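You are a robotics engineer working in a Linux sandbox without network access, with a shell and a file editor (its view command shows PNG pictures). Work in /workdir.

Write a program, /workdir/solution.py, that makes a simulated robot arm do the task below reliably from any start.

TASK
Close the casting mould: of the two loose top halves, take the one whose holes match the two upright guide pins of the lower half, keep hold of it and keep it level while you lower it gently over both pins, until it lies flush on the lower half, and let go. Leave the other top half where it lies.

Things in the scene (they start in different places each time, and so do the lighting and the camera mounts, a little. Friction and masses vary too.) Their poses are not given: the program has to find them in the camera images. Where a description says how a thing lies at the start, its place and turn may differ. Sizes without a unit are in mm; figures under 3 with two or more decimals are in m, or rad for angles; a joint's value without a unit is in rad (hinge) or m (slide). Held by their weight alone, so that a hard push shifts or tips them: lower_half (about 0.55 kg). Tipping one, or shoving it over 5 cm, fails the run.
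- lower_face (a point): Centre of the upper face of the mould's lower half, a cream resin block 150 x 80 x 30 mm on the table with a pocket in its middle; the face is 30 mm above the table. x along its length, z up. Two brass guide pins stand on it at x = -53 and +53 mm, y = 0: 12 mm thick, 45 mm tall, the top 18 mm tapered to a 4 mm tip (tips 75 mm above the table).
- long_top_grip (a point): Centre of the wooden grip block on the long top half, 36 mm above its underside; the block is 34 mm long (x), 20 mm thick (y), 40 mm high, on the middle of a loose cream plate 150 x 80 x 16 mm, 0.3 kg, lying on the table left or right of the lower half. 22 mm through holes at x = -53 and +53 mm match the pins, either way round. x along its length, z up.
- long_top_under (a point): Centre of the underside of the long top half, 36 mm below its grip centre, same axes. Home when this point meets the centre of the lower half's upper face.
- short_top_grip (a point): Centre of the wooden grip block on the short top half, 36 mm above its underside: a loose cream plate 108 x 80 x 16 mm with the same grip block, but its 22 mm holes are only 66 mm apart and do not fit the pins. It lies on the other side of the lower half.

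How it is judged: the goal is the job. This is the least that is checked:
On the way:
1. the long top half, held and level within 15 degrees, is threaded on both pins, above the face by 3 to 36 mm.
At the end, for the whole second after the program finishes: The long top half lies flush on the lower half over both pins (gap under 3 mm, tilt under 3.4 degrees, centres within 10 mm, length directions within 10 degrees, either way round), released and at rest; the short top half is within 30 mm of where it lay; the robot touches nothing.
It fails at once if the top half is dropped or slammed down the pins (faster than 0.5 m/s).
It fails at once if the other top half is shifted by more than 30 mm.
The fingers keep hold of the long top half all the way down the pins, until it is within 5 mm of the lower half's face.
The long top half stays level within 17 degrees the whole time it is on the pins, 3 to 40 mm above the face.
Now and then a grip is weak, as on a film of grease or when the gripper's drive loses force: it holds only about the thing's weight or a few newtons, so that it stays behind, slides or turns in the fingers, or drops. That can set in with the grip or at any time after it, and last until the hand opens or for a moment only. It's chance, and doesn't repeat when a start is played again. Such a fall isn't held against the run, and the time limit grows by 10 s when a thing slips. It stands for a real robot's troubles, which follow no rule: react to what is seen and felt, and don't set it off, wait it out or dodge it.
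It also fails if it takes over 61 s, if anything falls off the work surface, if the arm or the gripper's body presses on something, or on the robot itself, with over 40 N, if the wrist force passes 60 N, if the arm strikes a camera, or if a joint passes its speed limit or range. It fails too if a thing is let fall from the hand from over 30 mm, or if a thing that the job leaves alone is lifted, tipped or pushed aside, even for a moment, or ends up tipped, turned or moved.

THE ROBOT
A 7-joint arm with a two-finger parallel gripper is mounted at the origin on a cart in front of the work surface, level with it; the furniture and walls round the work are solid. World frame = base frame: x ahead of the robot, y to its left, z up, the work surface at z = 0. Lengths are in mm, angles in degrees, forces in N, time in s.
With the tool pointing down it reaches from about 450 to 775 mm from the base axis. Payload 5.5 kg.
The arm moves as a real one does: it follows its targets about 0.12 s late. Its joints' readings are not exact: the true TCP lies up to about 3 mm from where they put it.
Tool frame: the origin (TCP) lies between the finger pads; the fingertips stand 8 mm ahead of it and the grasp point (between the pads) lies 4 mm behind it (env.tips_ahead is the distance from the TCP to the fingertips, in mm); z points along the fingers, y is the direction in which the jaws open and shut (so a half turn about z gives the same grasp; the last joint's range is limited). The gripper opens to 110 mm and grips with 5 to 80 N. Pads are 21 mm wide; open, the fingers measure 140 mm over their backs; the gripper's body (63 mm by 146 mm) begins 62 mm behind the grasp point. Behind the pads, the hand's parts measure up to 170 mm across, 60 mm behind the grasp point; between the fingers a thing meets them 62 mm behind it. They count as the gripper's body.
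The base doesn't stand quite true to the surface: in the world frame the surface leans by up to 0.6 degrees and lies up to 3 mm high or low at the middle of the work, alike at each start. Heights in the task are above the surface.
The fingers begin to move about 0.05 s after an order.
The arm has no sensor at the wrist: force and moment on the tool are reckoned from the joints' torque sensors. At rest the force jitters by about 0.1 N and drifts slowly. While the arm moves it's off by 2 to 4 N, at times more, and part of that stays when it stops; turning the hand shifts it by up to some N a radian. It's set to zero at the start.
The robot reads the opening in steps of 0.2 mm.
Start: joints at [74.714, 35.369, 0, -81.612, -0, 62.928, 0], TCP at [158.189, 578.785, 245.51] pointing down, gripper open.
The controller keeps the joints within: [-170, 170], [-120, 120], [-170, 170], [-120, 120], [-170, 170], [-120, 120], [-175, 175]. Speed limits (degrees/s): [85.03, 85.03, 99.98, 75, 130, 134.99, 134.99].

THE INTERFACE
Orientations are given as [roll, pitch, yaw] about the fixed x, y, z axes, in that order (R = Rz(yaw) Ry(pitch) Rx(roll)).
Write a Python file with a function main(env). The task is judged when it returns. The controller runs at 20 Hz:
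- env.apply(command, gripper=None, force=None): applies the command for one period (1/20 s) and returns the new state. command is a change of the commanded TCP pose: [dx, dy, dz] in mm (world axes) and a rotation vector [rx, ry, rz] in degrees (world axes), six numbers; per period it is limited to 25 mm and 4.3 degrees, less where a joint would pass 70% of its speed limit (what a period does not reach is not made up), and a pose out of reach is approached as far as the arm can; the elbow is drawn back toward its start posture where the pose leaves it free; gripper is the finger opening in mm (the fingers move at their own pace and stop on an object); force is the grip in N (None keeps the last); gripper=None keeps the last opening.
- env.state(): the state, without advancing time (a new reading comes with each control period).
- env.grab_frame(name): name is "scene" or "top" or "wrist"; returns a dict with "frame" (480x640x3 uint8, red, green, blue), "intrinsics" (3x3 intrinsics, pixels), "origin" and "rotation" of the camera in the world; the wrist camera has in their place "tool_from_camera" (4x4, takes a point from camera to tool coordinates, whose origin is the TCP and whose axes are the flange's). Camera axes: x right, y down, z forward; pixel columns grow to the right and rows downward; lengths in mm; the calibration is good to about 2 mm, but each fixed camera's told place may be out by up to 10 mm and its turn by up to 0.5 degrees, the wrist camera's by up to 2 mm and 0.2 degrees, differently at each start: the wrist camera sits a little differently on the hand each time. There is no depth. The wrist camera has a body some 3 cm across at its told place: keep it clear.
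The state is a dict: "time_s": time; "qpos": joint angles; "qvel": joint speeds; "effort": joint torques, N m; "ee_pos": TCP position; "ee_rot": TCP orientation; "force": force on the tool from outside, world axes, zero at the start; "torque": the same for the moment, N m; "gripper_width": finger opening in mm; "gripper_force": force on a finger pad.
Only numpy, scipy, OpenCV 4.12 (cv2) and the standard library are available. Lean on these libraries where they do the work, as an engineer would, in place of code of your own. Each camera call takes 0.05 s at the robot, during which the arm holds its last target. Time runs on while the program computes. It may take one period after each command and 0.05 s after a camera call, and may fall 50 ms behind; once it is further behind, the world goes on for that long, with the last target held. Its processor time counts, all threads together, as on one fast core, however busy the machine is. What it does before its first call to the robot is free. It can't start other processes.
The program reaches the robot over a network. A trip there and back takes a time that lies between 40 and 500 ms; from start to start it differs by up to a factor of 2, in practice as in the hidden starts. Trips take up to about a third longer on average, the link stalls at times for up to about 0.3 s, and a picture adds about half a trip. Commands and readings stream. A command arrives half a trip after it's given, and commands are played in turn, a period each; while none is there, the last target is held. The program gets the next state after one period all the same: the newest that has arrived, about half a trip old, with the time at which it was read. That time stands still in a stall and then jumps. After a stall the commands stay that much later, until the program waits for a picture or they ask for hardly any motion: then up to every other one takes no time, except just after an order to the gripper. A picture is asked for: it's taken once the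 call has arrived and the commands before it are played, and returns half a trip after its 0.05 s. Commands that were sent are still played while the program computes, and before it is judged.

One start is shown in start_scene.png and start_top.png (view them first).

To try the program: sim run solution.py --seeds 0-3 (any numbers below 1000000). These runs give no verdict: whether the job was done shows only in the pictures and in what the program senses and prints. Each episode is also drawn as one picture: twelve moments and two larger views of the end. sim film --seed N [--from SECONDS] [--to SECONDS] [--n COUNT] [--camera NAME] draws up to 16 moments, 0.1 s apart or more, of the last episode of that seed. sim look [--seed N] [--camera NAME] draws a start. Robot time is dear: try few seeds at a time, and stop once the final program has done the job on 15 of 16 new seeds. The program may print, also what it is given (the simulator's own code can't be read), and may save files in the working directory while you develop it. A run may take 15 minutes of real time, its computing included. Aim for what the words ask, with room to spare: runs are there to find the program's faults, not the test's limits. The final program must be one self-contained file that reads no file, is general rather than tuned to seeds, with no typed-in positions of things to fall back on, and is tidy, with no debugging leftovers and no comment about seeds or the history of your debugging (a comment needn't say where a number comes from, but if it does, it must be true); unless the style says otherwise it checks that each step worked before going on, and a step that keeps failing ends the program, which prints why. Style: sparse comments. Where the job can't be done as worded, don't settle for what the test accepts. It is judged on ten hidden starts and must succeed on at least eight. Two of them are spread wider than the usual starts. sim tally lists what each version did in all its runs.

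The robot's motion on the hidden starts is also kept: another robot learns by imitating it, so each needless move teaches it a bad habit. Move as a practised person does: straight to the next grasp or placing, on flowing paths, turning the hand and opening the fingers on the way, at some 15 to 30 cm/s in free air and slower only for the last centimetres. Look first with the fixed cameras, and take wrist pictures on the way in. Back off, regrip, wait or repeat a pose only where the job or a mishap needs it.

View /workdir/start_scene.png

View /workdir/start_top.png

```bash
cd /workdir; ls -la; sim --help; sim run --help; sim look --help; nproc; python3 -V
```

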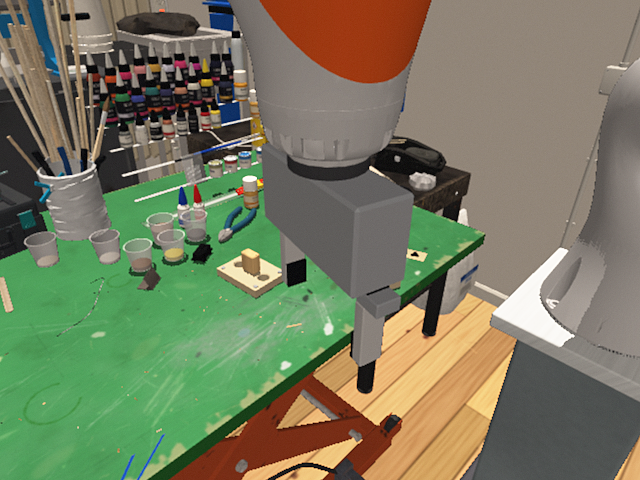

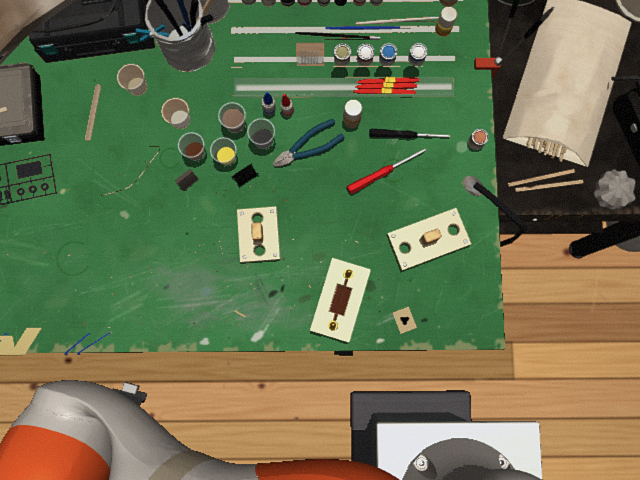

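```text
total 1040
drwxr-xr-x  3 agent agent   4096 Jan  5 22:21 .
drwxr-xr-x 23 root  root    4096 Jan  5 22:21 ..
drwxr-xr-x  2 agent agent   4096 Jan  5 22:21 pics
-rw-r--r--  1 agent agent 506330 Jan  1  1970 start_scene.png
-rw-r--r--  1 agent agent 543389 Jan  1  1970 start_top.png
usage: sim [-h] {run,look,film,tally} ...

positional arguments:
  {run,look,film,tally}

options:
  -h, --help            show this help message and exit
usage: sim run [-h] [--seeds SEEDS] [--film] program

positional arguments:
  program

options:
  -h, --help     show this help message and exit
  --seeds SEEDS
  --film
usage: sim look [-h] [--seed SEED] [--camera CAMERA]

options:
  -h, --help       show this help message and exit
  --seed SEED
  --camera CAMERA
4
Python 3.13.15
```

```bash
cd /workdir; mkdir -p d; cat > probe.py <<'E'
import numpy as np, pickle, time, os
def main(env):
    s=env.state(); print(s, env.tips_ahead, [a for a in dir(env) if a[0]!='_'])
    out={}
    for n in ('top','scene','wrist'):
        f=env.grab_frame(n); out[n]=f
        print(n,{k:np.round(v,3).tolist() for k,v in f.items() if k!='frame'}, env.state()['time_s'])
    k=len([x for x in os.listdir('d') if x.startswith('start')])
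    pickle.dump(out,open('d/start%d.pkl'%int(abs(out['top']['origin'][0]*1000)),'wb'))
E
sim run probe.py --seeds 0-1; for s in 2 3 4 5 6 7; do sim look --seed $s --camera top; done; ls pics d
```

```text
seed 0: ran (1.89 s)
  peaks (forces smoothed over 0.04 s; joint_speed as a share of its limit): {'wrist_N': 0.03, 'joint_speed': 0.0}
  printed:
    {'time_s': 0.0, 'qpos': array([ 7.47134025e+01,  3.53685280e+01,  5.61199733e-04, -8.16119767e+01,
            3.13737590e-06,  6.29272332e+01,  5.55501896e-04]), 'qvel': array([-0.04213037, -0.0052102 , -0.01810247,  0.00552581,  0.01252413,
            0.02545761,  0.01306052]), 'effort': array([-3.42475713e-01, -6.01888125e+01, -6.57679096e-01,  2.46923701e+01,
           -6.56645869e-01,  1.07894824e-02,  2.33899150e-02]), 'ee_pos': array([158.18793636, 578.79028458, 245.51270015]), 'ee_rot': array([ 1.79999671e+02,  9.22620567e-02, -1.05286697e+02]), 'force': array([0., 0., 0.]), 'torque': array([-0.00292537, -0.00189223, -0.00440021]), 'gripper_force': 0.0, 'gripper_width': 110.594} 8.0 ['Unreachable', 'apply', 'grab_frame', 'state', 'tips_ahead']
    top {'intrinsics': [[672.649, 0.0, 321.635], [0.0, 672.649, 242.424], [0.0, 0.0, 1.0]], 'origin': [320.374, 268.901, 1356.482], 'rotation': [-171.789, -0.089, -90.012]} 0.15
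    scene {'intrinsics': [[455.154, 0.0, 315.036], [0.0, 455.154, 240.01], [0.0, 0.0, 1.0]], 'origin': [-78.404, 790.5, 518.44], 'rotation': [-120.871, 1.165, -136.065]} 0.35
    wrist {'intrinsics': [[390.609, 0.0, 316.636], [0.0, 390.609, 237.447], [0.0, 0.0, 1.0]], 'tool_from_camera': [[0.001, 0.961, 0.278, -70.723], [-1.0, 0.001, 0.0, 1.734], [-0.0, -0.278, 0.961, -129.071], [0.0, 0.0, 0.0, 1.0]]} 0.5417
seed 1: ran (2.01 s)
  peaks (forces smoothed over 0.04 s; joint_speed as a share of its limit): {'wrist_N': 0.03, 'joint_speed': 0.0}
  printed:
    {'time_s': 0.0, 'qpos': array([ 7.47137589e+01,  3.53688546e+01,  6.41792752e-05, -8.16123315e+01,
            1.03813766e-04,  6.29281759e+01, -1.48933128e-04]), 'qvel': array([-0.03607229,  0.01017515,  0.06093692,  0.0413651 ,  0.01772442,
           -0.00598854,  0.0249294 ]), 'effort': array([-3.39071494e-01, -6.01634819e+01, -6.45501743e-01,  2.47225234e+01,
           -6.34081673e-01,  2.05182156e-02,  2.29933056e-02]), 'ee_pos': array([158.18645604, 578.78238042, 245.50706272]), 'ee_rot': array([ 1.79999871e+02,  9.06380164e-02, -1.05286087e+02]), 'force': array([0., 0., 0.]), 'torque': array([ 0.00434218, -0.0099347 ,  0.00293928]), 'gripper_force': 0.0, 'gripper_width': 110.594} 8.0 ['Unreachable', 'apply', 'grab_frame', 'state', 'tips_ahead']
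    top {'intrinsics': [[672.649, 0.0, 321.635], [0.0, 672.649, 242.424], [0.0, 0.0, 1.0]], 'origin': [315.161, 259.722, 1348.849], 'rotation': [-173.174, -0.086, -91.09]} 0.175
    scene {'intrinsics': [[455.154, 0.0, 315.036], [0.0, 455.154, 240.01], [0.0, 0.0, 1.0]], 'origin': [-60.509, 810.053, 517.186], 'rotation': [-120.862, 0.175, -133.28]} 0.4
    wrist {'intrinsics': [[390.609, 0.0, 316.636], [0.0, 390.609, 237.447], [0.0, 0.0, 1.0]], 'tool_from_camera': [[0.001, 0.961, 0.278, -70.723], [-1.0, 0.001, 0.0, 1.735], [-0.0, -0.278, 0.961, -129.072], [0.0, 0.0, 0.0, 1.0]]} 0.65
2 run
picture: /workdir/pics/look_1.png
picture: /workdir/pics/look_2.png
picture: /workdir/pics/look_3.png
picture: /workdir/pics/look_4.png
picture: /workdir/pics/look_5.png
picture: /workdir/pics/look_6.png
d:
start315161.pkl
start320373.pkl

pics:
look_1.png
look_2.png
look_3.png
look_4.png
look_5.png
look_6.png
```

```bash
cd /workdir; python3 -c "
import cv2,numpy as np,pickle
I=[cv2.imread(f'pics/look_{i}.png') for i in range(1,7)];print(I[0].shape)
cv2.imwrite('m.png',np.vstack([np.hstack(I[:3]),np.hstack(I[3:])]))
a=pickle.load(open('d/start320373.pkl','rb'));b=pickle.load(open('d/start315161.pkl','rb'))
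c=lambda x:cv2.resize(x['top']['frame'][170:370,200:520],None,fx=4,fy=4,interpolation=cv2.INTER_CUBIC)
cv2.imwrite('m2.png',np.vstack([c(a),np.hstack([a['wrist']['frame'],b['top']['frame']])])[...,::-1])
"
```

View /workdir/m.png

View /workdir/m2.png

```text
(480, 640, 3)
```

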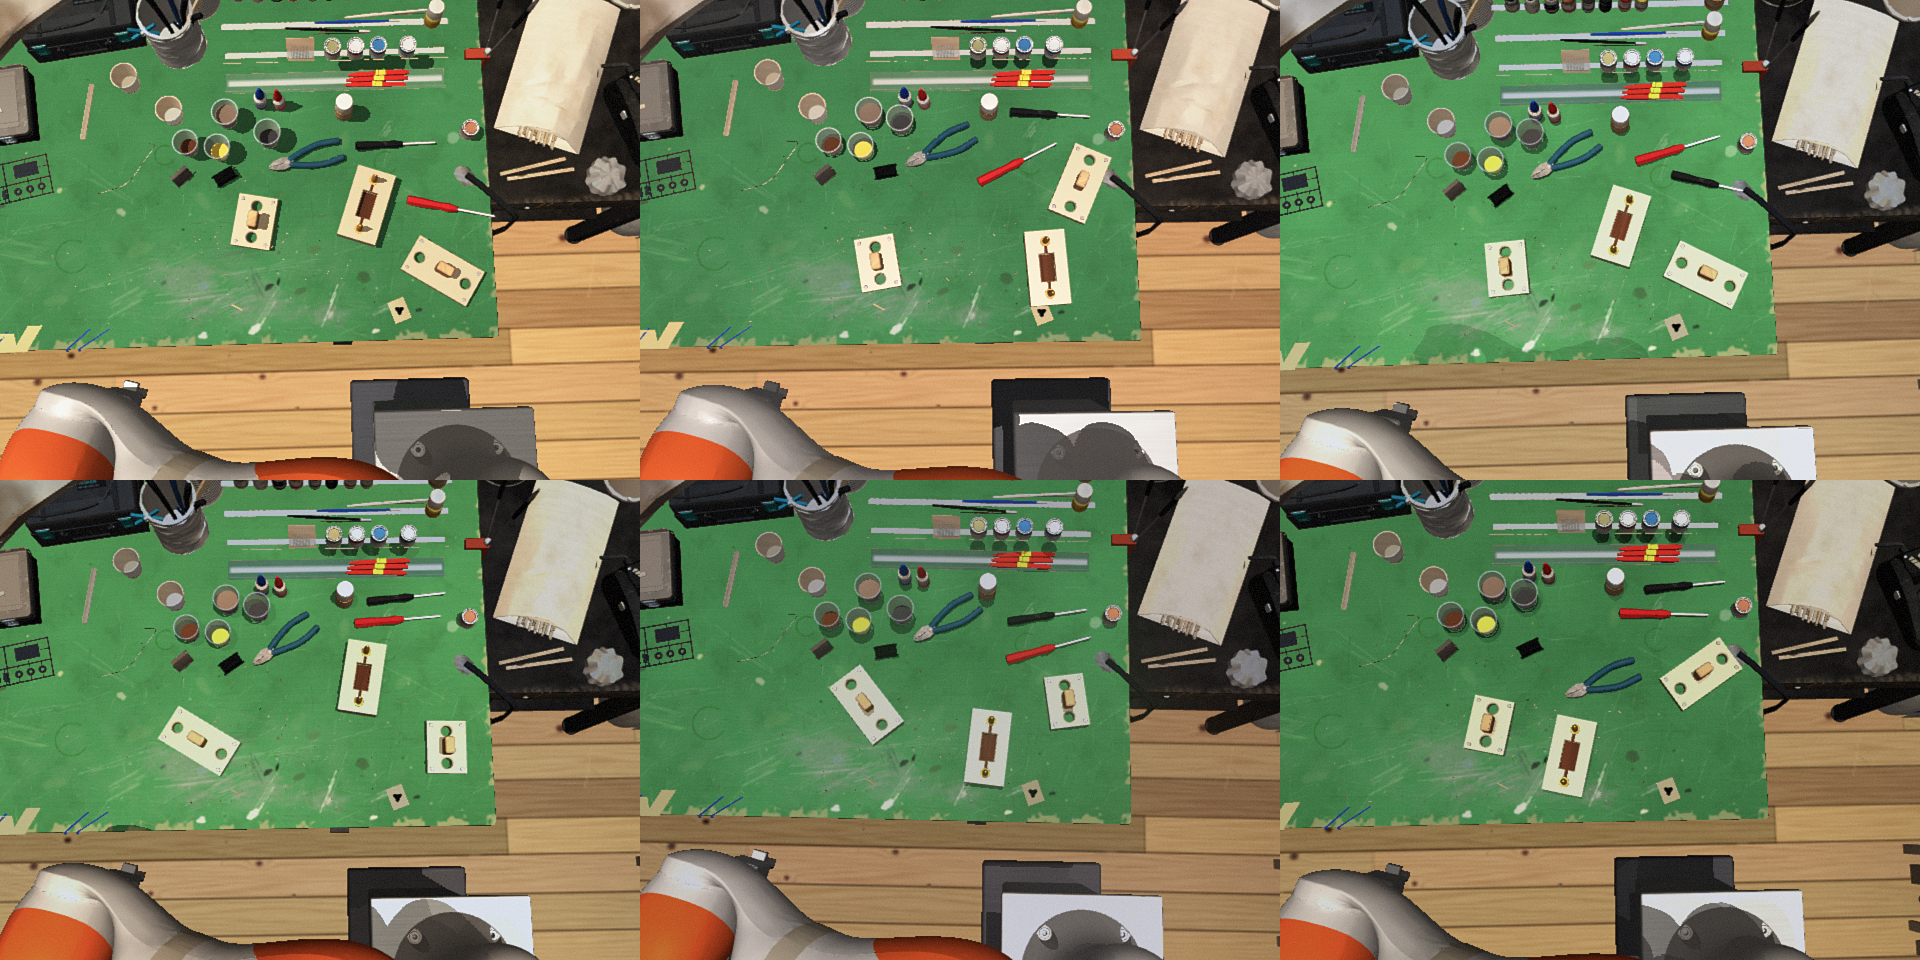

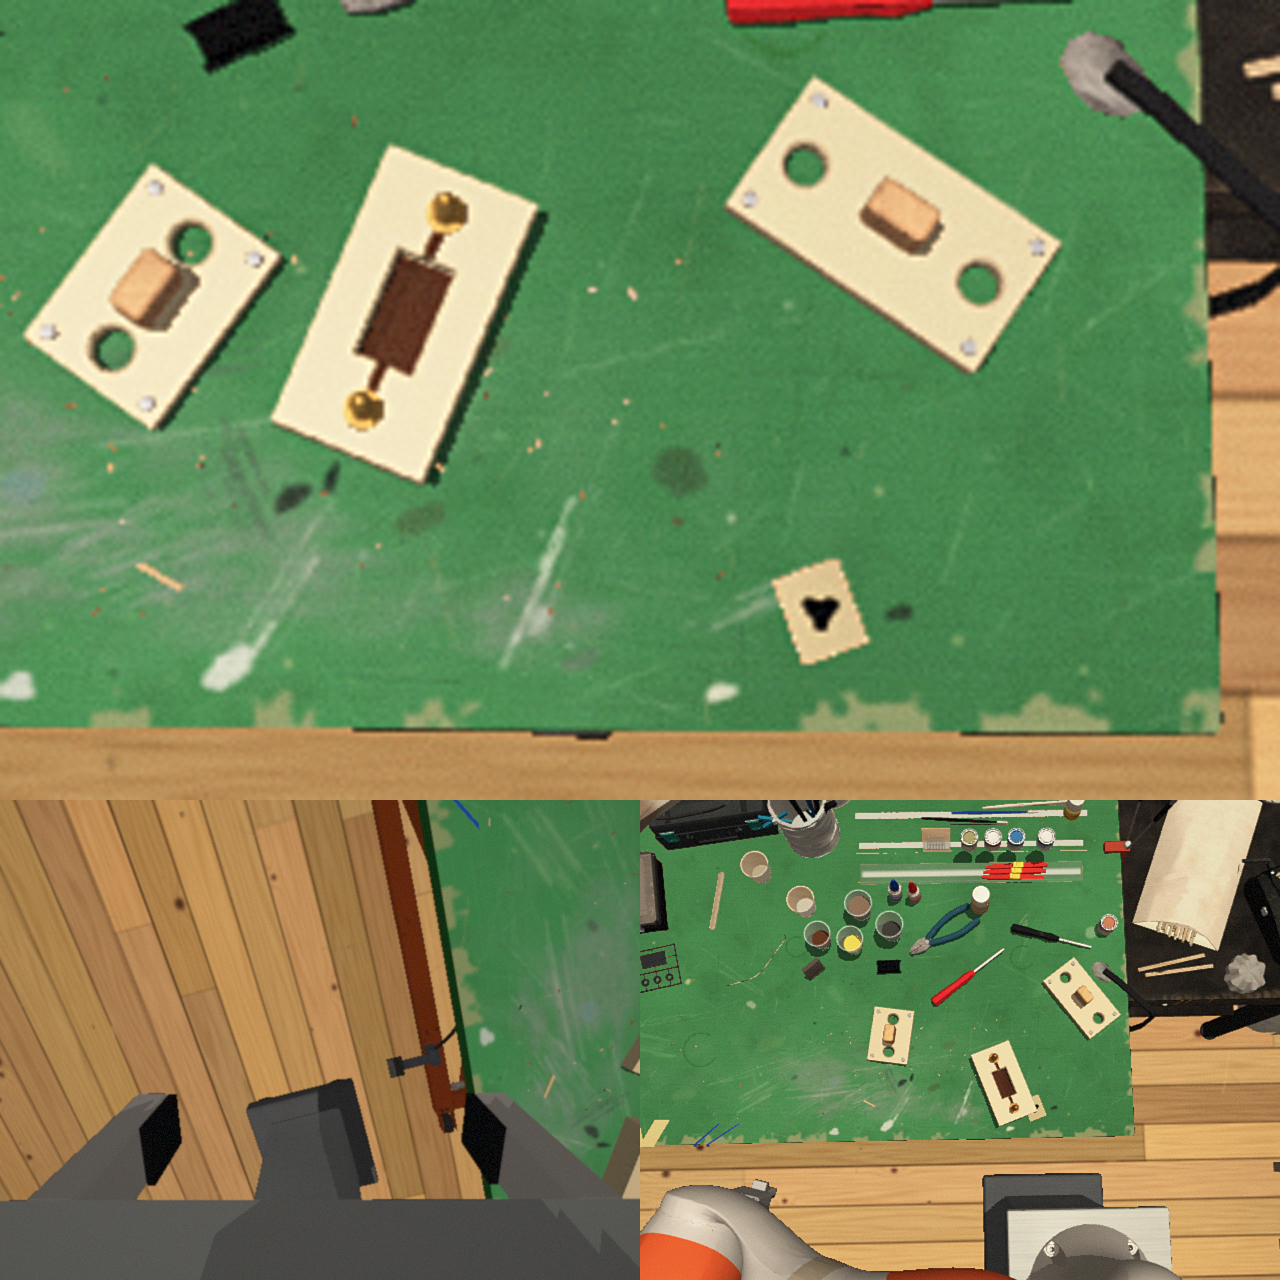

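```bash
cd /workdir; cat > vis.py <<'E'
import cv2
import numpy as np
from scipy.spatial.transform import Rotation as Rot

cv2.setNumThreads(1)

# Lengths in mm. A part's frame lies at the centre of its upper face, x along its length, z up.
HALF_L, HALF_W = 75.0, 40.0
PLATE_H, LOWER_H = 16.0, 30.0
HOLE_X, HOLE_R = 53.0, 11.0
PIN_H = 45.0
BLOCK_L, BLOCK_W, BLOCK_H = 34.0, 20.0, 40.0


def pose(position, rotation=None):
    T = np.eye(4)
    T[:3, 3] = position
    if rotation is not None:
        T[:3, :3] = rotation.as_matrix()
    return T


def euler(roll, pitch, yaw):
    return Rot.from_euler("xyz", [roll, pitch, yaw], degrees=True)


def transform(T, points):
    return np.asarray(points, float) @ T[:3, :3].T + T[:3, 3]


class View:
    """A picture and the pose of the camera that took it."""

    def __init__(self, shot, tool=None):
        self.K = np.asarray(shot["intrinsics"], float)
        if tool is None:
            self.T = pose(shot["origin"], euler(*shot["rotation"]))
        else:
            self.T = tool @ np.asarray(shot["tool_from_camera"], float)
        self.tool = tool
        self.image = shot["frame"].astype(np.float32)

    def project(self, points):
        p = (points - self.T[:3, 3]) @ self.T[:3, :3] @ self.K.T
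        return p[..., :2] / np.maximum(p[..., 2:], 1.0)

    def sample(self, pixels):
        return cv2.remap(self.image, pixels.astype(np.float32), None, cv2.INTER_LINEAR)
E
cat > t1.py <<'E'
from vis import *
import pickle
a=pickle.load(open('d/start320373.pkl','rb'))
im=a['top']['frame']
for n,(x,y) in dict(cream=(420,240),cream2=(290,245),green=(360,240),pocket=(301,248),wood=(425,223),floor=(300,362),card=(402,315),scratch=(240,300),edge=(420,349),hole=(401,211)).items(): print(n,im[y,x])
for i,(x,y) in enumerate([(440,255),(392,270),(355,215),(372,200),(360,260),(300,270)]):
    im=cv2.imread(f'pics/look_{i+1}.png')[...,::-1];print(im[y,x],im[250,120],im[370,280])
E
python3 t1.py; sim look --seed 3 --camera scene
```

View /workdir/pics/look_7.png

```text
cream [239 222 180]
cream2 [242 230 191]
green [ 70 129  75]
pocket [96 54 34]
wood [240 195 138]
floor [185 140  85]
card [222 198 147]
scratch [ 95 152 100]
edge [149 160 107]
hole [ 70 134  79]
[234 215 169] [ 82 145  86] [148 110  65]
[249 239 216] [ 76 135  85] [206 158 106]
[228 230 205] [ 86 152  90] [152 126  84]
[220 225 192] [ 76 140  79] [148 122  81]
[194 198 184] [ 73 131  82] [171 135 102]
[217 219 191] [ 77 126  72] [184 146 105]
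picture: /workdir/pics/look_7.png
```

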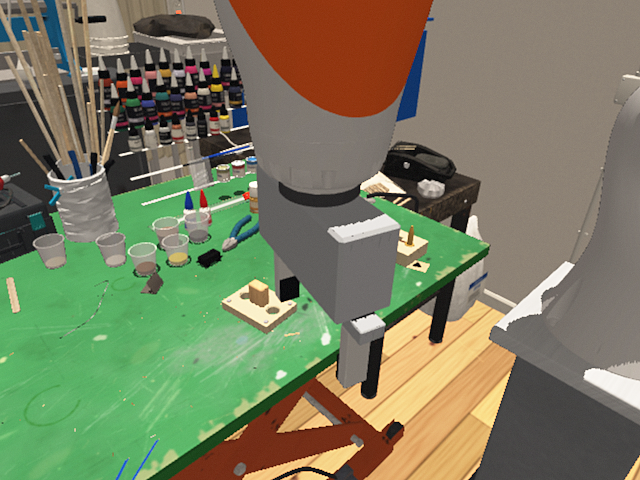

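```bash
cd /workdir; cat >> vis.py <<'E'


def creamness(rgb):
    r, g, b = np.moveaxis(rgb + 1.0, -1, 0)
    tests = [(r / g - 0.78) / 0.12, (1.28 - r / g) / 0.1, (b / g - 0.55) / 0.1, (g - 70) / 40]
    return np.clip(np.min(tests, axis=0), 0, 1)


def template(kind, yaw, cell):
    """Weights that give 1 on a perfect plan view of the part and 0 on any plain ground."""
    n = int(95 / cell)
    v, u = np.mgrid[-n:n + 1, -n:n + 1] * cell
    c, s = np.cos(np.radians(yaw)), np.sin(np.radians(yaw))
    x, y = np.abs(c * u + s * v), np.abs(c * v - s * u)
    outside = np.maximum(x - HALF_L, y - HALF_W)
    holes = np.hypot(x - HOLE_X, y)
    if kind == "top":
        mark, skip = holes < HOLE_R - 1, (x < 28) & (y < 22)
    else:
        mark, skip = (x < 26) & (y < 12), (holes < 14) | ((x < HOLE_X) & (y < 16))
    face = (outside < 0) & ~mark & ~skip
    ring = (outside > 0) & (outside < 12)
    return (face / face.sum() - 0.6 * ring / ring.sum() - 0.4 * mark / mark.sum()).astype(np.float32)


def search(view, kind, height, centre, reach, cell=4.0):
    """Best match for a level part whose upper face is at this height: (score, pose)."""
    xs, ys = (np.arange(c - r, c + r, cell) for c, r in zip(centre, reach))
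    plan = np.stack(np.broadcast_arrays(xs[None], ys[:, None], height), axis=-1)
    rgb = view.sample(view.project(plan))
    cream = creamness(rgb)
    best = (-1.0, None)
    for yaw in range(0, 180, 6):
        weights = template(kind, yaw, cell)
        _, score, _, (i, j) = cv2.minMaxLoc(cv2.matchTemplate(cream, weights, cv2.TM_CCORR))
        if score > best[0]:
            n = len(weights) // 2
            best = (score, pose([xs[i + n], ys[j + n], height], euler(0, 0, yaw)))
    return best
E
cat > t2.py <<'E'
from vis import *
import pickle,time
a=pickle.load(open('d/start320373.pkl','rb'));b=pickle.load(open('d/start315161.pkl','rb'))
S=[a['top'],b['top']]+[dict(a['top'],frame=cv2.imread(f'pics/look_{i}.png')[...,::-1]) for i in range(1,7)]
for s in S:
    v=View(s);t=time.time()
    for k,h in (('top',16),('lower',30)):
        sc,T=search(v,k,h,(560,200),(320,520));print(k,round(sc,2),T[:2,3],round(np.hypot(*T[:2,3])),round(np.degrees(np.arctan2(T[1,0],T[0,0]))),v.project(T[:3,3]).round(),end=' | ')
    print(time.time()-t)
E
python3 t2.py
```

```text
top 0.86 [548.  64.] 552 54 [422. 226.] | lower 0.93 [500. 308.] 587 156 [301. 248.] | 0.0358884334564209
top 0.89 [560.  12.] 560 36 [441. 198.] | lower 0.86 [392. 176.] 430 18 [363. 283.] | 0.03100109100341797
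top 0.86 [592. 176.] 618 162 [366. 204.] | lower 0.93 [588. 176.] 614 162 [367. 205.] | 0.03151535987854004
top 0.87 [636.  28.] 637 156 [439. 183.] | lower 0.89 [464.  96.] 474 6 [408. 266.] | 0.0297238826751709
top 0.86 [448.  60.] 452 66 [425. 275.] | lower 0.95 [548. 228.] 594 162 [341. 225.] | 0.029469728469848633
top 0.86 [476. 512.] 699 60 [199. 261.] | lower 0.88 [604. 184.] 631 174 [363. 197.] | 0.030203819274902344
top 0.88 [552. 460.] 719 36 [226. 224.] | lower 0.94 [464. 216.] 512 174 [347. 266.] | 0.02933049201965332
top 0.89 [616.  64.] 619 126 [421. 193.] | lower 0.93 [448. 332.] 558 168 [289. 274.] | 0.02945876121520996
```

```bash
cd /workdir; python3 - <<'E'
s=open('vis.py').read()
s=s[:s.index('def creamness')]+'''def colour_classes(rgb):
    """How much each pixel looks like cream resin, and like the lower half's brown pocket."""
    r, g, b = np.moveaxis(rgb + 1.0, -1, 0)
    cream = np.min([(r / g - 0.78) / 0.12, (1.28 - r / g) / 0.1, (b / g - 0.55) / 0.1, (g - 55) / 35], axis=0)
    brown = np.min([(r / g - 1.35) / 0.15, (2.8 - r / g) / 0.4, (120 - g) / 30], axis=0)
    return np.clip(np.stack([cream, brown], axis=-1), 0, 1)


def template(kind, yaw, cell):
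    """Weights on the colour classes that sum to 1 over a perfect plan view of the part."""
    n = int(95 / cell)
    v, u = np.mgrid[-n:n + 1, -n:n + 1] * cell
    c, s = np.cos(np.radians(yaw)), np.sin(np.radians(yaw))
    x, y = np.abs(c * u + s * v), np.abs(c * v - s * u)
    outside = np.maximum(x - HALF_L, y - HALF_W)
    holes = np.hypot(x - HOLE_X, y)
    regions = [(outside < 0) & (holes > 14) & ((x > HOLE_X) | (y > 20)), (outside > 0) & (outside < 12),
               holes < HOLE_R - 1, (x < 26) & (y < 12)]
    face, ring, hole, pocket = (region / region.sum() for region in regions)
    if kind == "top":
        weights = [face - 0.6 * ring - 0.4 * hole, -0.6 * pocket]
    else:
        weights = [0.6 * (face - ring), 0.4 * (pocket - face)]
    return np.stack(weights, axis=-1).astype(np.float32)


def search(view, kind, height, centre, reach, cell=4.0):
    """Best match for a level part whose upper face is at this height: (score, pose)."""
    xs, ys = (np.arange(c - r, c + r, cell) for c, r in zip(centre, reach))
    plan = np.stack(np.broadcast_arrays(xs[None], ys[:, None], height), axis=-1)
    classes = colour_classes(view.sample(view.project(plan)))
    best = (-np.inf, None)
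    for yaw in range(0, 180, 5):
        weights = template(kind, yaw, cell)
        _, score, _, (i, j) = cv2.minMaxLoc(cv2.matchTemplate(classes, weights, cv2.TM_CCORR))
        if score > best[0]:
            n = len(weights) // 2
            best = (score, pose([xs[i + n], ys[j + n], height], euler(0, 0, yaw)))
    return best
'''
open('vis.py','w').write(s)
E
python3 t2.py
cp vis.py probe2.py; cat >> probe2.py <<'E'

import pickle
def main(env):
    L=[];F=[]
    s=env.state(); cmd=[s['ee_pos'].copy(),euler(*s['ee_rot'])]
    def step(p,R,g=None,f=None):
        s=env.apply(np.r_[p-cmd[0],(R*cmd[1].inv()).as_rotvec(degrees=True)],g,f);cmd[:]=p,R;L.append((p,s));return s
    def go(p,yaw,T,g=None):
        p0,R0=cmd;cy=lambda p:np.array([np.hypot(*p[:2]),np.arctan2(p[1],p[0]),p[2]]);a,b=cy(p0),cy(p)
        rv=(euler(180,0,yaw)*R0.inv()).as_rotvec();n=int(T*20)
        for i in range(1,n+1):
            u=.5-.5*np.cos(np.pi*i/n);r,t,z=a+(b-a)*u
            step(np.array([r*np.cos(t),r*np.sin(t),z]),Rot.from_rotvec(rv*u)*R0,g)
    def pic(n='wrist'):
        f=env.grab_frame(n);s=env.state();F.append((f,s));L.append((cmd[0],s));return View(f,pose(s['ee_pos'],euler(*s['ee_rot'])) if n=='wrist' else None)
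    yw=lambda T:(np.degrees(np.arctan2(T[1,0],T[0,0]))-110)%180+110
    v=pic('top');_,A=search(v,'top',16,(560,200),(320,520));_,B=search(v,'lower',30,(560,200),(320,520))
    go(np.r_[A[:2,3],110],yw(A),3.5,60)
    v=pic();sc,A2=search(v,'top',16,A[:2,3],(130,130),2);print(sc,A2[:3,3]-A[:3,3]);B[:2,3]+=A2[:2,3]-A[:2,3];pic()
    go(np.r_[A2[:2,3],32],yw(A2),1)
    for i in range(20):step(*cmd,0,50)
    pic()
    go(np.r_[A2[:2,3],130],yw(A2),1)
    d=B[:2,1]*np.sign(B[:2,1]@(A2-B)[:2,3])
    go(np.r_[B[:2,3]+d*100,130],yw(B),2);v=pic();pic('scene')
    sc,B2=search(v,'lower',30,B[:2,3],(130,130),2);print(sc,B2[:3,3]-B[:3,3])
    go(np.r_[B2[:2,3]+d*60,130],yw(B2),.6);pic()
    go(np.r_[B2[:2,3],120],yw(B2),.6);pic()
    go(np.r_[B2[:2,3],70],yw(B2),2)
    f0=env.state()['force']
    for i in range(70):
        s=step(cmd[0]-[0,0,.2],cmd[1])
        if s['force'][2]-f0[2]>10:break
    for i in range(8):step(*cmd)
    for i in range(12):step(*cmd,55)
    go(cmd[0]+[0,0,80],yw(B2),.8);pic()
    pickle.dump((L,F),open('d/probe.pkl','wb'))
E
sim run probe2.py --seeds 0
python3 - <<'E'
import pickle,numpy as np,cv2
np.set_printoptions(precision=2,suppress=True,linewidth=200)
L,F=pickle.load(open('/workdir/d/probe.pkl','rb'))
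for i,(p,s) in enumerate(L):
    if 64<i<76 or 90<i<135 or i>len(L)-70: print(i,s['time_s'],p,s['ee_pos']-p,s['force'],round(s['gripper_width'],1),round(s['gripper_force'],1))
I=[f['frame'] for f,s in F];cv2.imwrite('/workdir/m.png',np.vstack([np.hstack([I[1],I[3],I[4]]),np.hstack(I[6:9])])[...,::-1])
E
```

View /workdir/m.png

```text
top 0.83 [548.  64.] 552 55 [422. 226.] | lower 0.91 [500. 308.] 587 155 [301. 248.] | 0.18616366386413574
top 0.83 [560.  12.] 560 35 [441. 198.] | lower 0.87 [392. 176.] 430 20 [363. 283.] | 0.18597197532653809
top 0.82 [456.  24.] 457 60 [443. 271.] | lower 0.92 [588. 176.] 614 165 [367. 205.] | 0.18448519706726074
top 0.81 [636.  28.] 637 155 [439. 183.] | lower 0.87 [464.  96.] 474 5 [408. 266.] | 0.18690109252929688
top 0.85 [448.  60.] 452 65 [425. 275.] | lower 0.91 [548. 228.] 594 165 [341. 225.] | 0.19151020050048828
top 0.84 [476. 512.] 699 60 [199. 261.] | lower 0.9 [604. 184.] 631 170 [363. 197.] | 0.1854863166809082
top 0.85 [552. 460.] 719 40 [226. 224.] | lower 0.82 [464. 216.] 512 175 [347. 266.] | 0.18482661247253418
top 0.85 [616.  64.] 619 125 [421. 193.] | lower 0.91 [444. 332.] 554 170 [289. 276.] | 0.18578696250915527
seed 0: ran (19.18 s, 0.32 s of it while the program computed)
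  peaks (forces smoothed over 0.04 s; joint_speed as a share of its limit): {'wrist_N': 34.03, 'joint_speed': 0.51}
  printed:
    0.8229527473449707 [-2. -4.  0.]
    0.6588453054428101 [0. 4. 0.]
seed 0 drawn, picture: /workdir/pics/film_3_0.png
1 run
65 3.6 [547.59  72.23 111.7 ] [-1.56 20.35  4.2 ] [ 1.29 -1.14 -1.71] 60.0 0.0
66 3.65 [547.75  69.28 111.09] [-1.21 17.64  3.65] [ 1.61 -0.34 -1.43] 60.0 0.0
67 3.7083 [547.87  66.97 110.61] [-0.86 14.12  2.92] [ 1.9  -0.51 -0.93] 60.0 0.0
68 3.75 [547.94  65.32 110.27] [-0.68 12.13  2.51] [ 1.32  0.18 -2.18] 60.0 0.0
69 3.8 [547.99  64.33 110.07] [-0.49  9.33  1.94] [ 1.52 -1.22 -0.55] 60.0 0.0
70 3.85 [548.  64. 110.] [-0.33  6.52  1.35] [ 1.08 -1.47  0.04] 60.0 0.0
71 4.0583 [548.  64. 110.] [-0.02  0.32  0.07] [ 0.92  1.08 -0.09] 60.0 0.0
72 4.3167 [548.  64. 110.] [ 0. -0. -0.] [ 1.33  1.33 -0.29] 60.0 0.0
73 4.3667 [547.99  63.98 109.52] [0.01 0.01 0.48] [ 1.34  1.22 -0.29] 60.0 0.0
74 4.4167 [547.95  63.9  108.09] [0.05 0.09 1.9 ] [ 1.41  1.3  -0.25] 60.0 0.0
75 4.4667 [547.89  63.78 105.75] [0.12 0.21 4.24] [ 1.25  1.14 -0.22] 60.0 0.0
91 5.2667 [546.01  60.02  32.48] [ 0.34  0.65 12.75] [ 1.98 -1.06 -0.24] 60.0 0.0
92 5.3167 [546.  60.  32.] [0.2  0.45 9.09] [ 2.39 -0.08 -2.3 ] 60.0 0.0
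93 5.3667 [546.  60.  32.] [0.08 0.27 5.71] [ 1.54  0.12 -0.46] 60.0 0.0
94 5.4167 [546.  60.  32.] [-0.01  0.13  3.15] [ 1.4  -0.64 -0.81] 60.0 0.0
95 5.4667 [546.  60.  32.] [-0.06  0.05  1.48] [ 1.52 -0.66 -0.44] 60.0 0.0
96 5.5167 [546.  60.  32.] [-0.08  0.01  0.6 ] [ 1.8  -1.29 -0.68] 53.2 0.0
97 5.5667 [546.  60.  32.] [-0.06 -0.01  0.23] [ 1.81 -1.15 -0.47] 37.0 0.0
98 5.6167 [546.  60.  32.] [-0.07  0.01  0.08] [ 9.33 -5.15 -4.81] 19.8 50.1
99 5.6667 [546.  60.  32.] [-0.04 -0.01  0.02] [ 0.79 -1.08  1.96] 19.8 50.0
100 5.725 [546.  60.  32.] [-0.04 -0.01  0.02] [ 0.65 -1.07  1.53] 19.8 50.0
101 5.7667 [546.  60.  32.] [-0.04 -0.    0.02] [ 0.61 -1.04  1.35] 19.8 50.0
102 5.8167 [546.  60.  32.] [-0.04 -0.    0.02] [ 0.75 -0.89  1.55] 19.8 50.0
103 5.8667 [546.  60.  32.] [-0.04 -0.01  0.02] [ 0.59 -0.98  1.7 ] 19.8 50.0
104 5.9167 [546.  60.  32.] [-0.03 -0.    0.02] [ 0.83 -1.04  1.47] 19.8 50.0
105 5.975 [546.  60.  32.] [-0.03 -0.    0.02] [ 0.61 -1.06  1.63] 19.8 50.0
106 6.0167 [546.  60.  32.] [-0.03 -0.    0.03] [ 0.61 -0.97  1.48] 19.8 50.0
107 6.0667 [546.  60.  32.] [-0.03 -0.    0.03] [ 0.7  -1.07  1.68] 19.8 50.0
108 6.1167 [546.  60.  32.] [-0.03 -0.    0.02] [ 0.67 -1.11  1.46] 19.8 50.0
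109 6.1667 [546.  60.  32.] [-0.03 -0.    0.02] [ 0.47 -1.01  1.66] 19.8 50.0
110 6.2167 [546.  60.  32.] [-0.03  0.    0.02] [ 0.6  -1.08  1.44] 19.8 50.0
111 6.2667 [546.  60.  32.] [-0.03 -0.    0.02] [ 0.72 -1.25  1.49] 19.8 50.0
112 6.3167 [546.  60.  32.] [-0.03  0.    0.02] [ 0.76 -1.11  1.45] 19.8 50.0
113 6.5333 [546.  60.  32.] [-0.03 -0.01  0.02] [ 0.71 -1.09  1.67] 19.8 50.0
114 6.5833 [546.   60.   32.6] [-0.02 -0.03 -0.58] [ 0.81 -1.19  1.73] 19.8 50.0
115 6.625 [546.   60.   34.4] [-0.02 -0.08 -2.37] [ 0.76 -1.67  1.52] 19.8 50.0
116 6.675 [546.    60.    37.34] [-0.01 -0.06 -5.3 ] [ 1.63 -1.15 -1.47] 19.8 50.0
117 6.725 [546.    60.    41.36] [-0.09 -0.02 -9.14] [ 1.85 -0.74 -3.45] 19.8 50.0
118 6.775 [546.    60.    46.35] [ -0.14   0.02 -13.3 ] [ 0.97 -0.68 -3.88] 19.8 50.0
119 6.825 [546.   60.   52.2] [ -0.17  -0.   -17.38] [ 1.21 -0.37 -4.58] 19.8 50.0
120 6.875 [546.    60.    58.75] [ -0.19  -0.02 -21.13] [ 0.88  0.66 -4.67] 19.8 50.0
121 6.925 [546.    60.    65.86] [ -0.16  -0.02 -24.48] [ 1.68  0.38 -3.12] 19.8 50.0
122 6.975 [546.    60.    73.33] [ -0.13  -0.04 -27.58] [ 0.92  0.11 -3.92] 19.8 50.0
123 7.0333 [546.  60.  81.] [ -0.13  -0.06 -28.95] [ 1.92 -1.5  -5.46] 19.8 50.0
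124 7.075 [546.    60.    88.67] [ -0.11  -0.03 -31.43] [ 1.59  0.09 -3.5 ] 19.8 50.0
125 7.1333 [546.    60.    96.14] [ -0.08  -0.01 -30.92] [ 1.51  0.33 -3.08] 19.8 50.0
126 7.1667 [546.    60.   103.25] [ -0.05  -0.01 -33.19] [ 2.27  0.12 -2.83] 19.8 50.0
127 7.225 [546.   60.  109.8] [ -0.02   0.01 -31.03] [ 2.18 -0.49 -3.76] 19.8 50.0
128 7.275 [546.    60.   115.65] [  0.02   0.   -29.33] [ 2.76 -0.61 -3.29] 19.8 50.0
129 7.325 [546.    60.   120.64] [  0.03   0.   -26.92] [ 1.52 -1.49 -3.57] 19.8 50.0
130 7.3833 [546.    60.   124.66] [  0.05   0.01 -22.7 ] [ 2.52 -0.99 -2.79] 19.8 50.0
131 7.425 [546.   60.  127.6] [  0.06   0.   -20.17] [ 1.64 -0.63 -3.77] 19.8 50.0
132 7.475 [546.   60.  129.4] [  0.08   0.01 -16.01] [ 3.08 -0.77 -2.93] 19.8 50.0
133 7.5167 [546.  60. 130.] [  0.07   0.02 -12.26] [ 2.7   0.44 -2.09] 19.8 50.0
134 7.575 [545.9   60.27 130.  ] [ 0.18 -0.23 -7.23] [ 2.2   0.36 -2.41] 19.8 50.0
253 14.2417 [498.  308.   67.6] [-0.06 -0.04  0.75] [ 4.1  -8.84 -1.65] 19.8 50.0
254 14.2833 [498.  308.   67.4] [-0.06 -0.04  0.78] [ 3.94 -8.84 -1.9 ] 19.8 50.0
255 14.3417 [498.  308.   67.2] [-0.05 -0.04  0.75] [ 3.95 -9.08 -1.94] 19.8 50.0
256 14.3833 [498. 308.  67.] [-0.06 -0.04  0.78] [ 4.04 -9.13 -1.97] 19.8 50.0
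257 14.4333 [498.  308.   66.8] [-0.06 -0.04  0.78] [ 4.33 -9.64 -2.11] 19.8 50.0
258 14.4917 [498.  308.   66.6] [-0.07 -0.04  0.75] [ 4.43 -9.37 -1.84] 19.8 50.0
259 14.5333 [498.  308.   66.4] [-0.06 -0.05  0.78] [ 4.36 -9.48 -1.55] 19.8 50.0
260 14.5833 [498.  308.   66.2] [-0.06 -0.04  0.78] [ 4.21 -9.36 -2.24] 19.8 50.0
261 14.6333 [498. 308.  66.] [-0.06 -0.05  0.78] [ 4.18 -9.84 -2.25] 19.8 50.0
262 14.6833 [498.  308.   65.8] [-0.06 -0.03  0.78] [ 4.23 -9.21 -2.61] 19.8 50.0
263 14.7333 [498.  308.   65.6] [-0.06 -0.05  0.79] [ 4.3  -9.36 -2.43] 19.8 50.0
264 14.7833 [498.  308.   65.4] [-0.05 -0.04  0.79] [ 4.37 -9.26 -2.5 ] 19.8 50.0
265 14.8417 [498.  308.   65.2] [-0.06 -0.05  0.75] [ 4.38 -9.61 -2.31] 19.8 50.0
266 14.8833 [498. 308.  65.] [-0.07 -0.04  0.78] [ 4.63 -9.66 -2.36] 19.8 50.0
267 14.9333 [498.  308.   64.8] [-0.07 -0.04  0.78] [ 4.8  -9.52 -2.54] 19.8 50.0
268 14.9833 [498.  308.   64.6] [-0.06 -0.04  0.78] [ 4.45 -9.34 -2.5 ] 19.8 50.0
269 15.0333 [498.  308.   64.4] [-0.06 -0.05  0.78] [ 4.6  -9.56 -2.24] 19.8 50.0
270 15.0833 [498.  308.   64.2] [-0.06 -0.05  0.79] [ 4.29 -9.39 -2.09] 19.8 50.0
271 15.1333 [498. 308.  64.] [-0.07 -0.04  0.78] [ 4.05 -9.54 -1.89] 19.8 50.0
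272 15.1833 [498.  308.   63.8] [-0.07 -0.04  0.78] [ 3.98 -9.6  -1.92] 19.8 50.0
273 15.2333 [498.  308.   63.6] [-0.06 -0.04  0.79] [  4.34 -10.08  -1.74] 19.8 50.0
274 15.2833 [498.  308.   63.4] [-0.06 -0.04  0.78] [ 4.43 -9.88 -1.85] 19.8 50.0
275 15.3333 [498.  308.   63.2] [-0.06 -0.04  0.78] [ 4.39 -9.81 -1.81] 19.8 50.0
276 15.3917 [498. 308.  63.] [-0.06 -0.05  0.75] [  4.18 -10.04  -2.17] 19.8 50.0
277 15.4333 [498.  308.   62.8] [-0.07 -0.04  0.78] [  4.21 -10.1   -2.32] 19.8 50.0
278 15.4833 [498.  308.   62.6] [-0.06 -0.04  0.78] [ 3.66 -9.93 -2.09] 19.8 50.0
279 15.5333 [498.  308.   62.4] [-0.08 -0.04  0.78] [  3.95 -10.25  -2.33] 19.8 50.0
280 15.5833 [498.  308.   62.2] [-0.06 -0.05  0.78] [  4.41 -10.31  -2.4 ] 19.8 50.0
281 15.6333 [498. 308.  62.] [-0.06 -0.04  0.78] [  4.93 -10.3   -1.33] 19.8 50.0
282 15.6917 [498.  308.   61.8] [-0.01 -0.04  0.81] [  5.11 -10.79   1.9 ] 19.8 50.0
283 15.7333 [498.  308.   61.6] [ 0.03 -0.04  0.9 ] [  5.21 -11.11   4.56] 19.8 50.0
284 15.7833 [498.  308.   61.4] [ 0.07 -0.01  1.01] [  3.69 -11.56  11.5 ] 19.8 50.0
285 15.8333 [498.  308.   61.4] [0.13 0.05 0.98] [  2.04 -12.19  17.83] 19.8 50.0
286 15.8833 [498.  308.   61.4] [0.18 0.09 0.94] [  0.85 -12.7   23.94] 19.8 50.0
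287 15.9333 [498.  308.   61.4] [0.24 0.14 0.9 ] [ -0.12 -12.76  29.78] 19.8 50.0
288 15.9833 [498.  308.   61.4] [0.3  0.18 0.9 ] [ -0.57 -12.81  31.79] 19.8 50.0
289 16.0417 [498.  308.   61.4] [0.33 0.2  0.89] [ -0.77 -13.29  32.59] 19.8 50.0
290 16.0833 [498.  308.   61.4] [0.33 0.22 0.89] [ -0.84 -13.27  32.73] 19.8 50.0
291 16.1333 [498.  308.   61.4] [0.34 0.21 0.89] [ -1.   -13.12  32.95] 19.8 50.0
292 16.1833 [498.  308.   61.4] [0.35 0.22 0.89] [ -1.   -13.17  32.85] 19.8 50.0
293 16.2333 [498.  308.   61.4] [0.34 0.21 0.89] [ -0.86 -12.99  32.9 ] 19.8 50.0
294 16.2917 [498.  308.   61.4] [0.34 0.22 0.9 ] [ -1.   -13.09  32.88] 19.8 50.0
295 16.3333 [498.  308.   61.4] [0.35 0.22 0.9 ] [ -1.02 -13.14  33.01] 19.8 50.0
296 16.3833 [498.  308.   61.4] [0.24 0.14 0.47] [ 4.88 -8.83 -0.89] 26.6 0.0
297 16.4 [498.  308.   61.4] [0.17 0.09 0.31] [ 4.32 -9.3  -1.7 ] 31.5 0.0
298 16.4833 [498.  308.   61.4] [ 0.02 -0.    0.03] [ 5.22 -9.03 -1.14] 50.6 0.0
299 16.5417 [498.  308.   61.4] [ 0.   -0.    0.01] [ 5.19 -8.97 -1.11] 53.7 0.0
300 16.575 [498.  308.   61.4] [-0.   -0.01 -0.  ] [ 5.23 -8.84 -1.16] 54.4 0.0
301 16.6333 [498.  308.   61.4] [ 0.   -0.01 -0.  ] [ 5.18 -8.98 -1.05] 54.7 0.0
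302 16.6833 [498.  308.   61.4] [-0.01 -0.01 -0.  ] [ 5.14 -8.76 -1.27] 54.9 0.0
303 16.7333 [498.  308.   61.4] [ 0.   -0.01 -0.  ] [ 5.23 -8.71 -1.02] 54.9 0.0
304 16.7833 [498.  308.   61.4] [-0.01 -0.01 -0.  ] [ 5.16 -8.89 -1.15] 54.9 0.0
305 16.8333 [498.   308.    62.17] [-0.   -0.   -0.77] [ 5.14 -8.77 -1.23] 54.9 0.0
306 16.875 [498.   308.    64.44] [-0.   -0.   -3.05] [ 5.26 -8.69 -1.21] 54.9 0.0
307 16.9333 [498.   308.    68.14] [ 0.01 -0.01 -6.74] [ 5.34 -8.85 -1.03] 54.9 0.0
308 16.9833 [498.   308.    73.12] [ -0.01  -0.01 -11.71] [ 5.5  -8.73 -1.14] 54.9 0.0
309 17.0333 [498.   308.    79.18] [ -0.04  -0.03 -17.55] [ 5.27 -8.64 -1.28] 54.9 0.0
310 17.0833 [498.   308.    86.09] [ -0.06  -0.05 -23.55] [ 5.13 -8.32 -1.05] 54.9 0.0
311 17.1417 [498.  308.   93.6] [ -0.11  -0.07 -28.57] [ 4.87 -8.56 -2.04] 54.9 0.0
312 17.1833 [498.  308.  101.4] [ -0.12  -0.07 -33.54] [ 4.73 -8.73 -3.27] 54.9 0.0
313 17.2417 [498.  308.  109.2] [ -0.11  -0.07 -35.95] [ 4.28 -9.99 -2.46] 54.9 0.0
314 17.2833 [498.   308.   116.71] [ -0.08  -0.05 -38.69] [ 5.63 -9.32 -2.4 ] 54.9 0.0
315 17.3333 [498.   308.   123.62] [ -0.05  -0.05 -39.08] [ 5.03 -9.81 -2.39] 54.9 0.0
316 17.3917 [498.   308.   129.68] [ -0.    -0.02 -36.74] [  5.64 -10.51  -1.48] 54.9 0.0
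317 17.4417 [498.   308.   134.66] [  0.04  -0.   -34.15] [  3.9  -10.94  -1.24] 54.9 0.0
318 17.4917 [498.   308.   138.36] [  0.07   0.02 -30.23] [  4.75 -10.89  -1.82] 54.9 0.0
319 17.5333 [498.   308.   140.63] [  0.09   0.04 -26.36] [ 4.14 -9.88 -2.18] 54.9 0.0
320 17.5833 [498.  308.  141.4] [  0.1    0.06 -20.23] [ 4.11 -8.99 -1.72] 54.9 0.0
321 17.8333 [498.  308.  141.4] [ 0.13  0.07 -0.94] [ 4.04 -7.75 -0.11] 54.9 0.0
```

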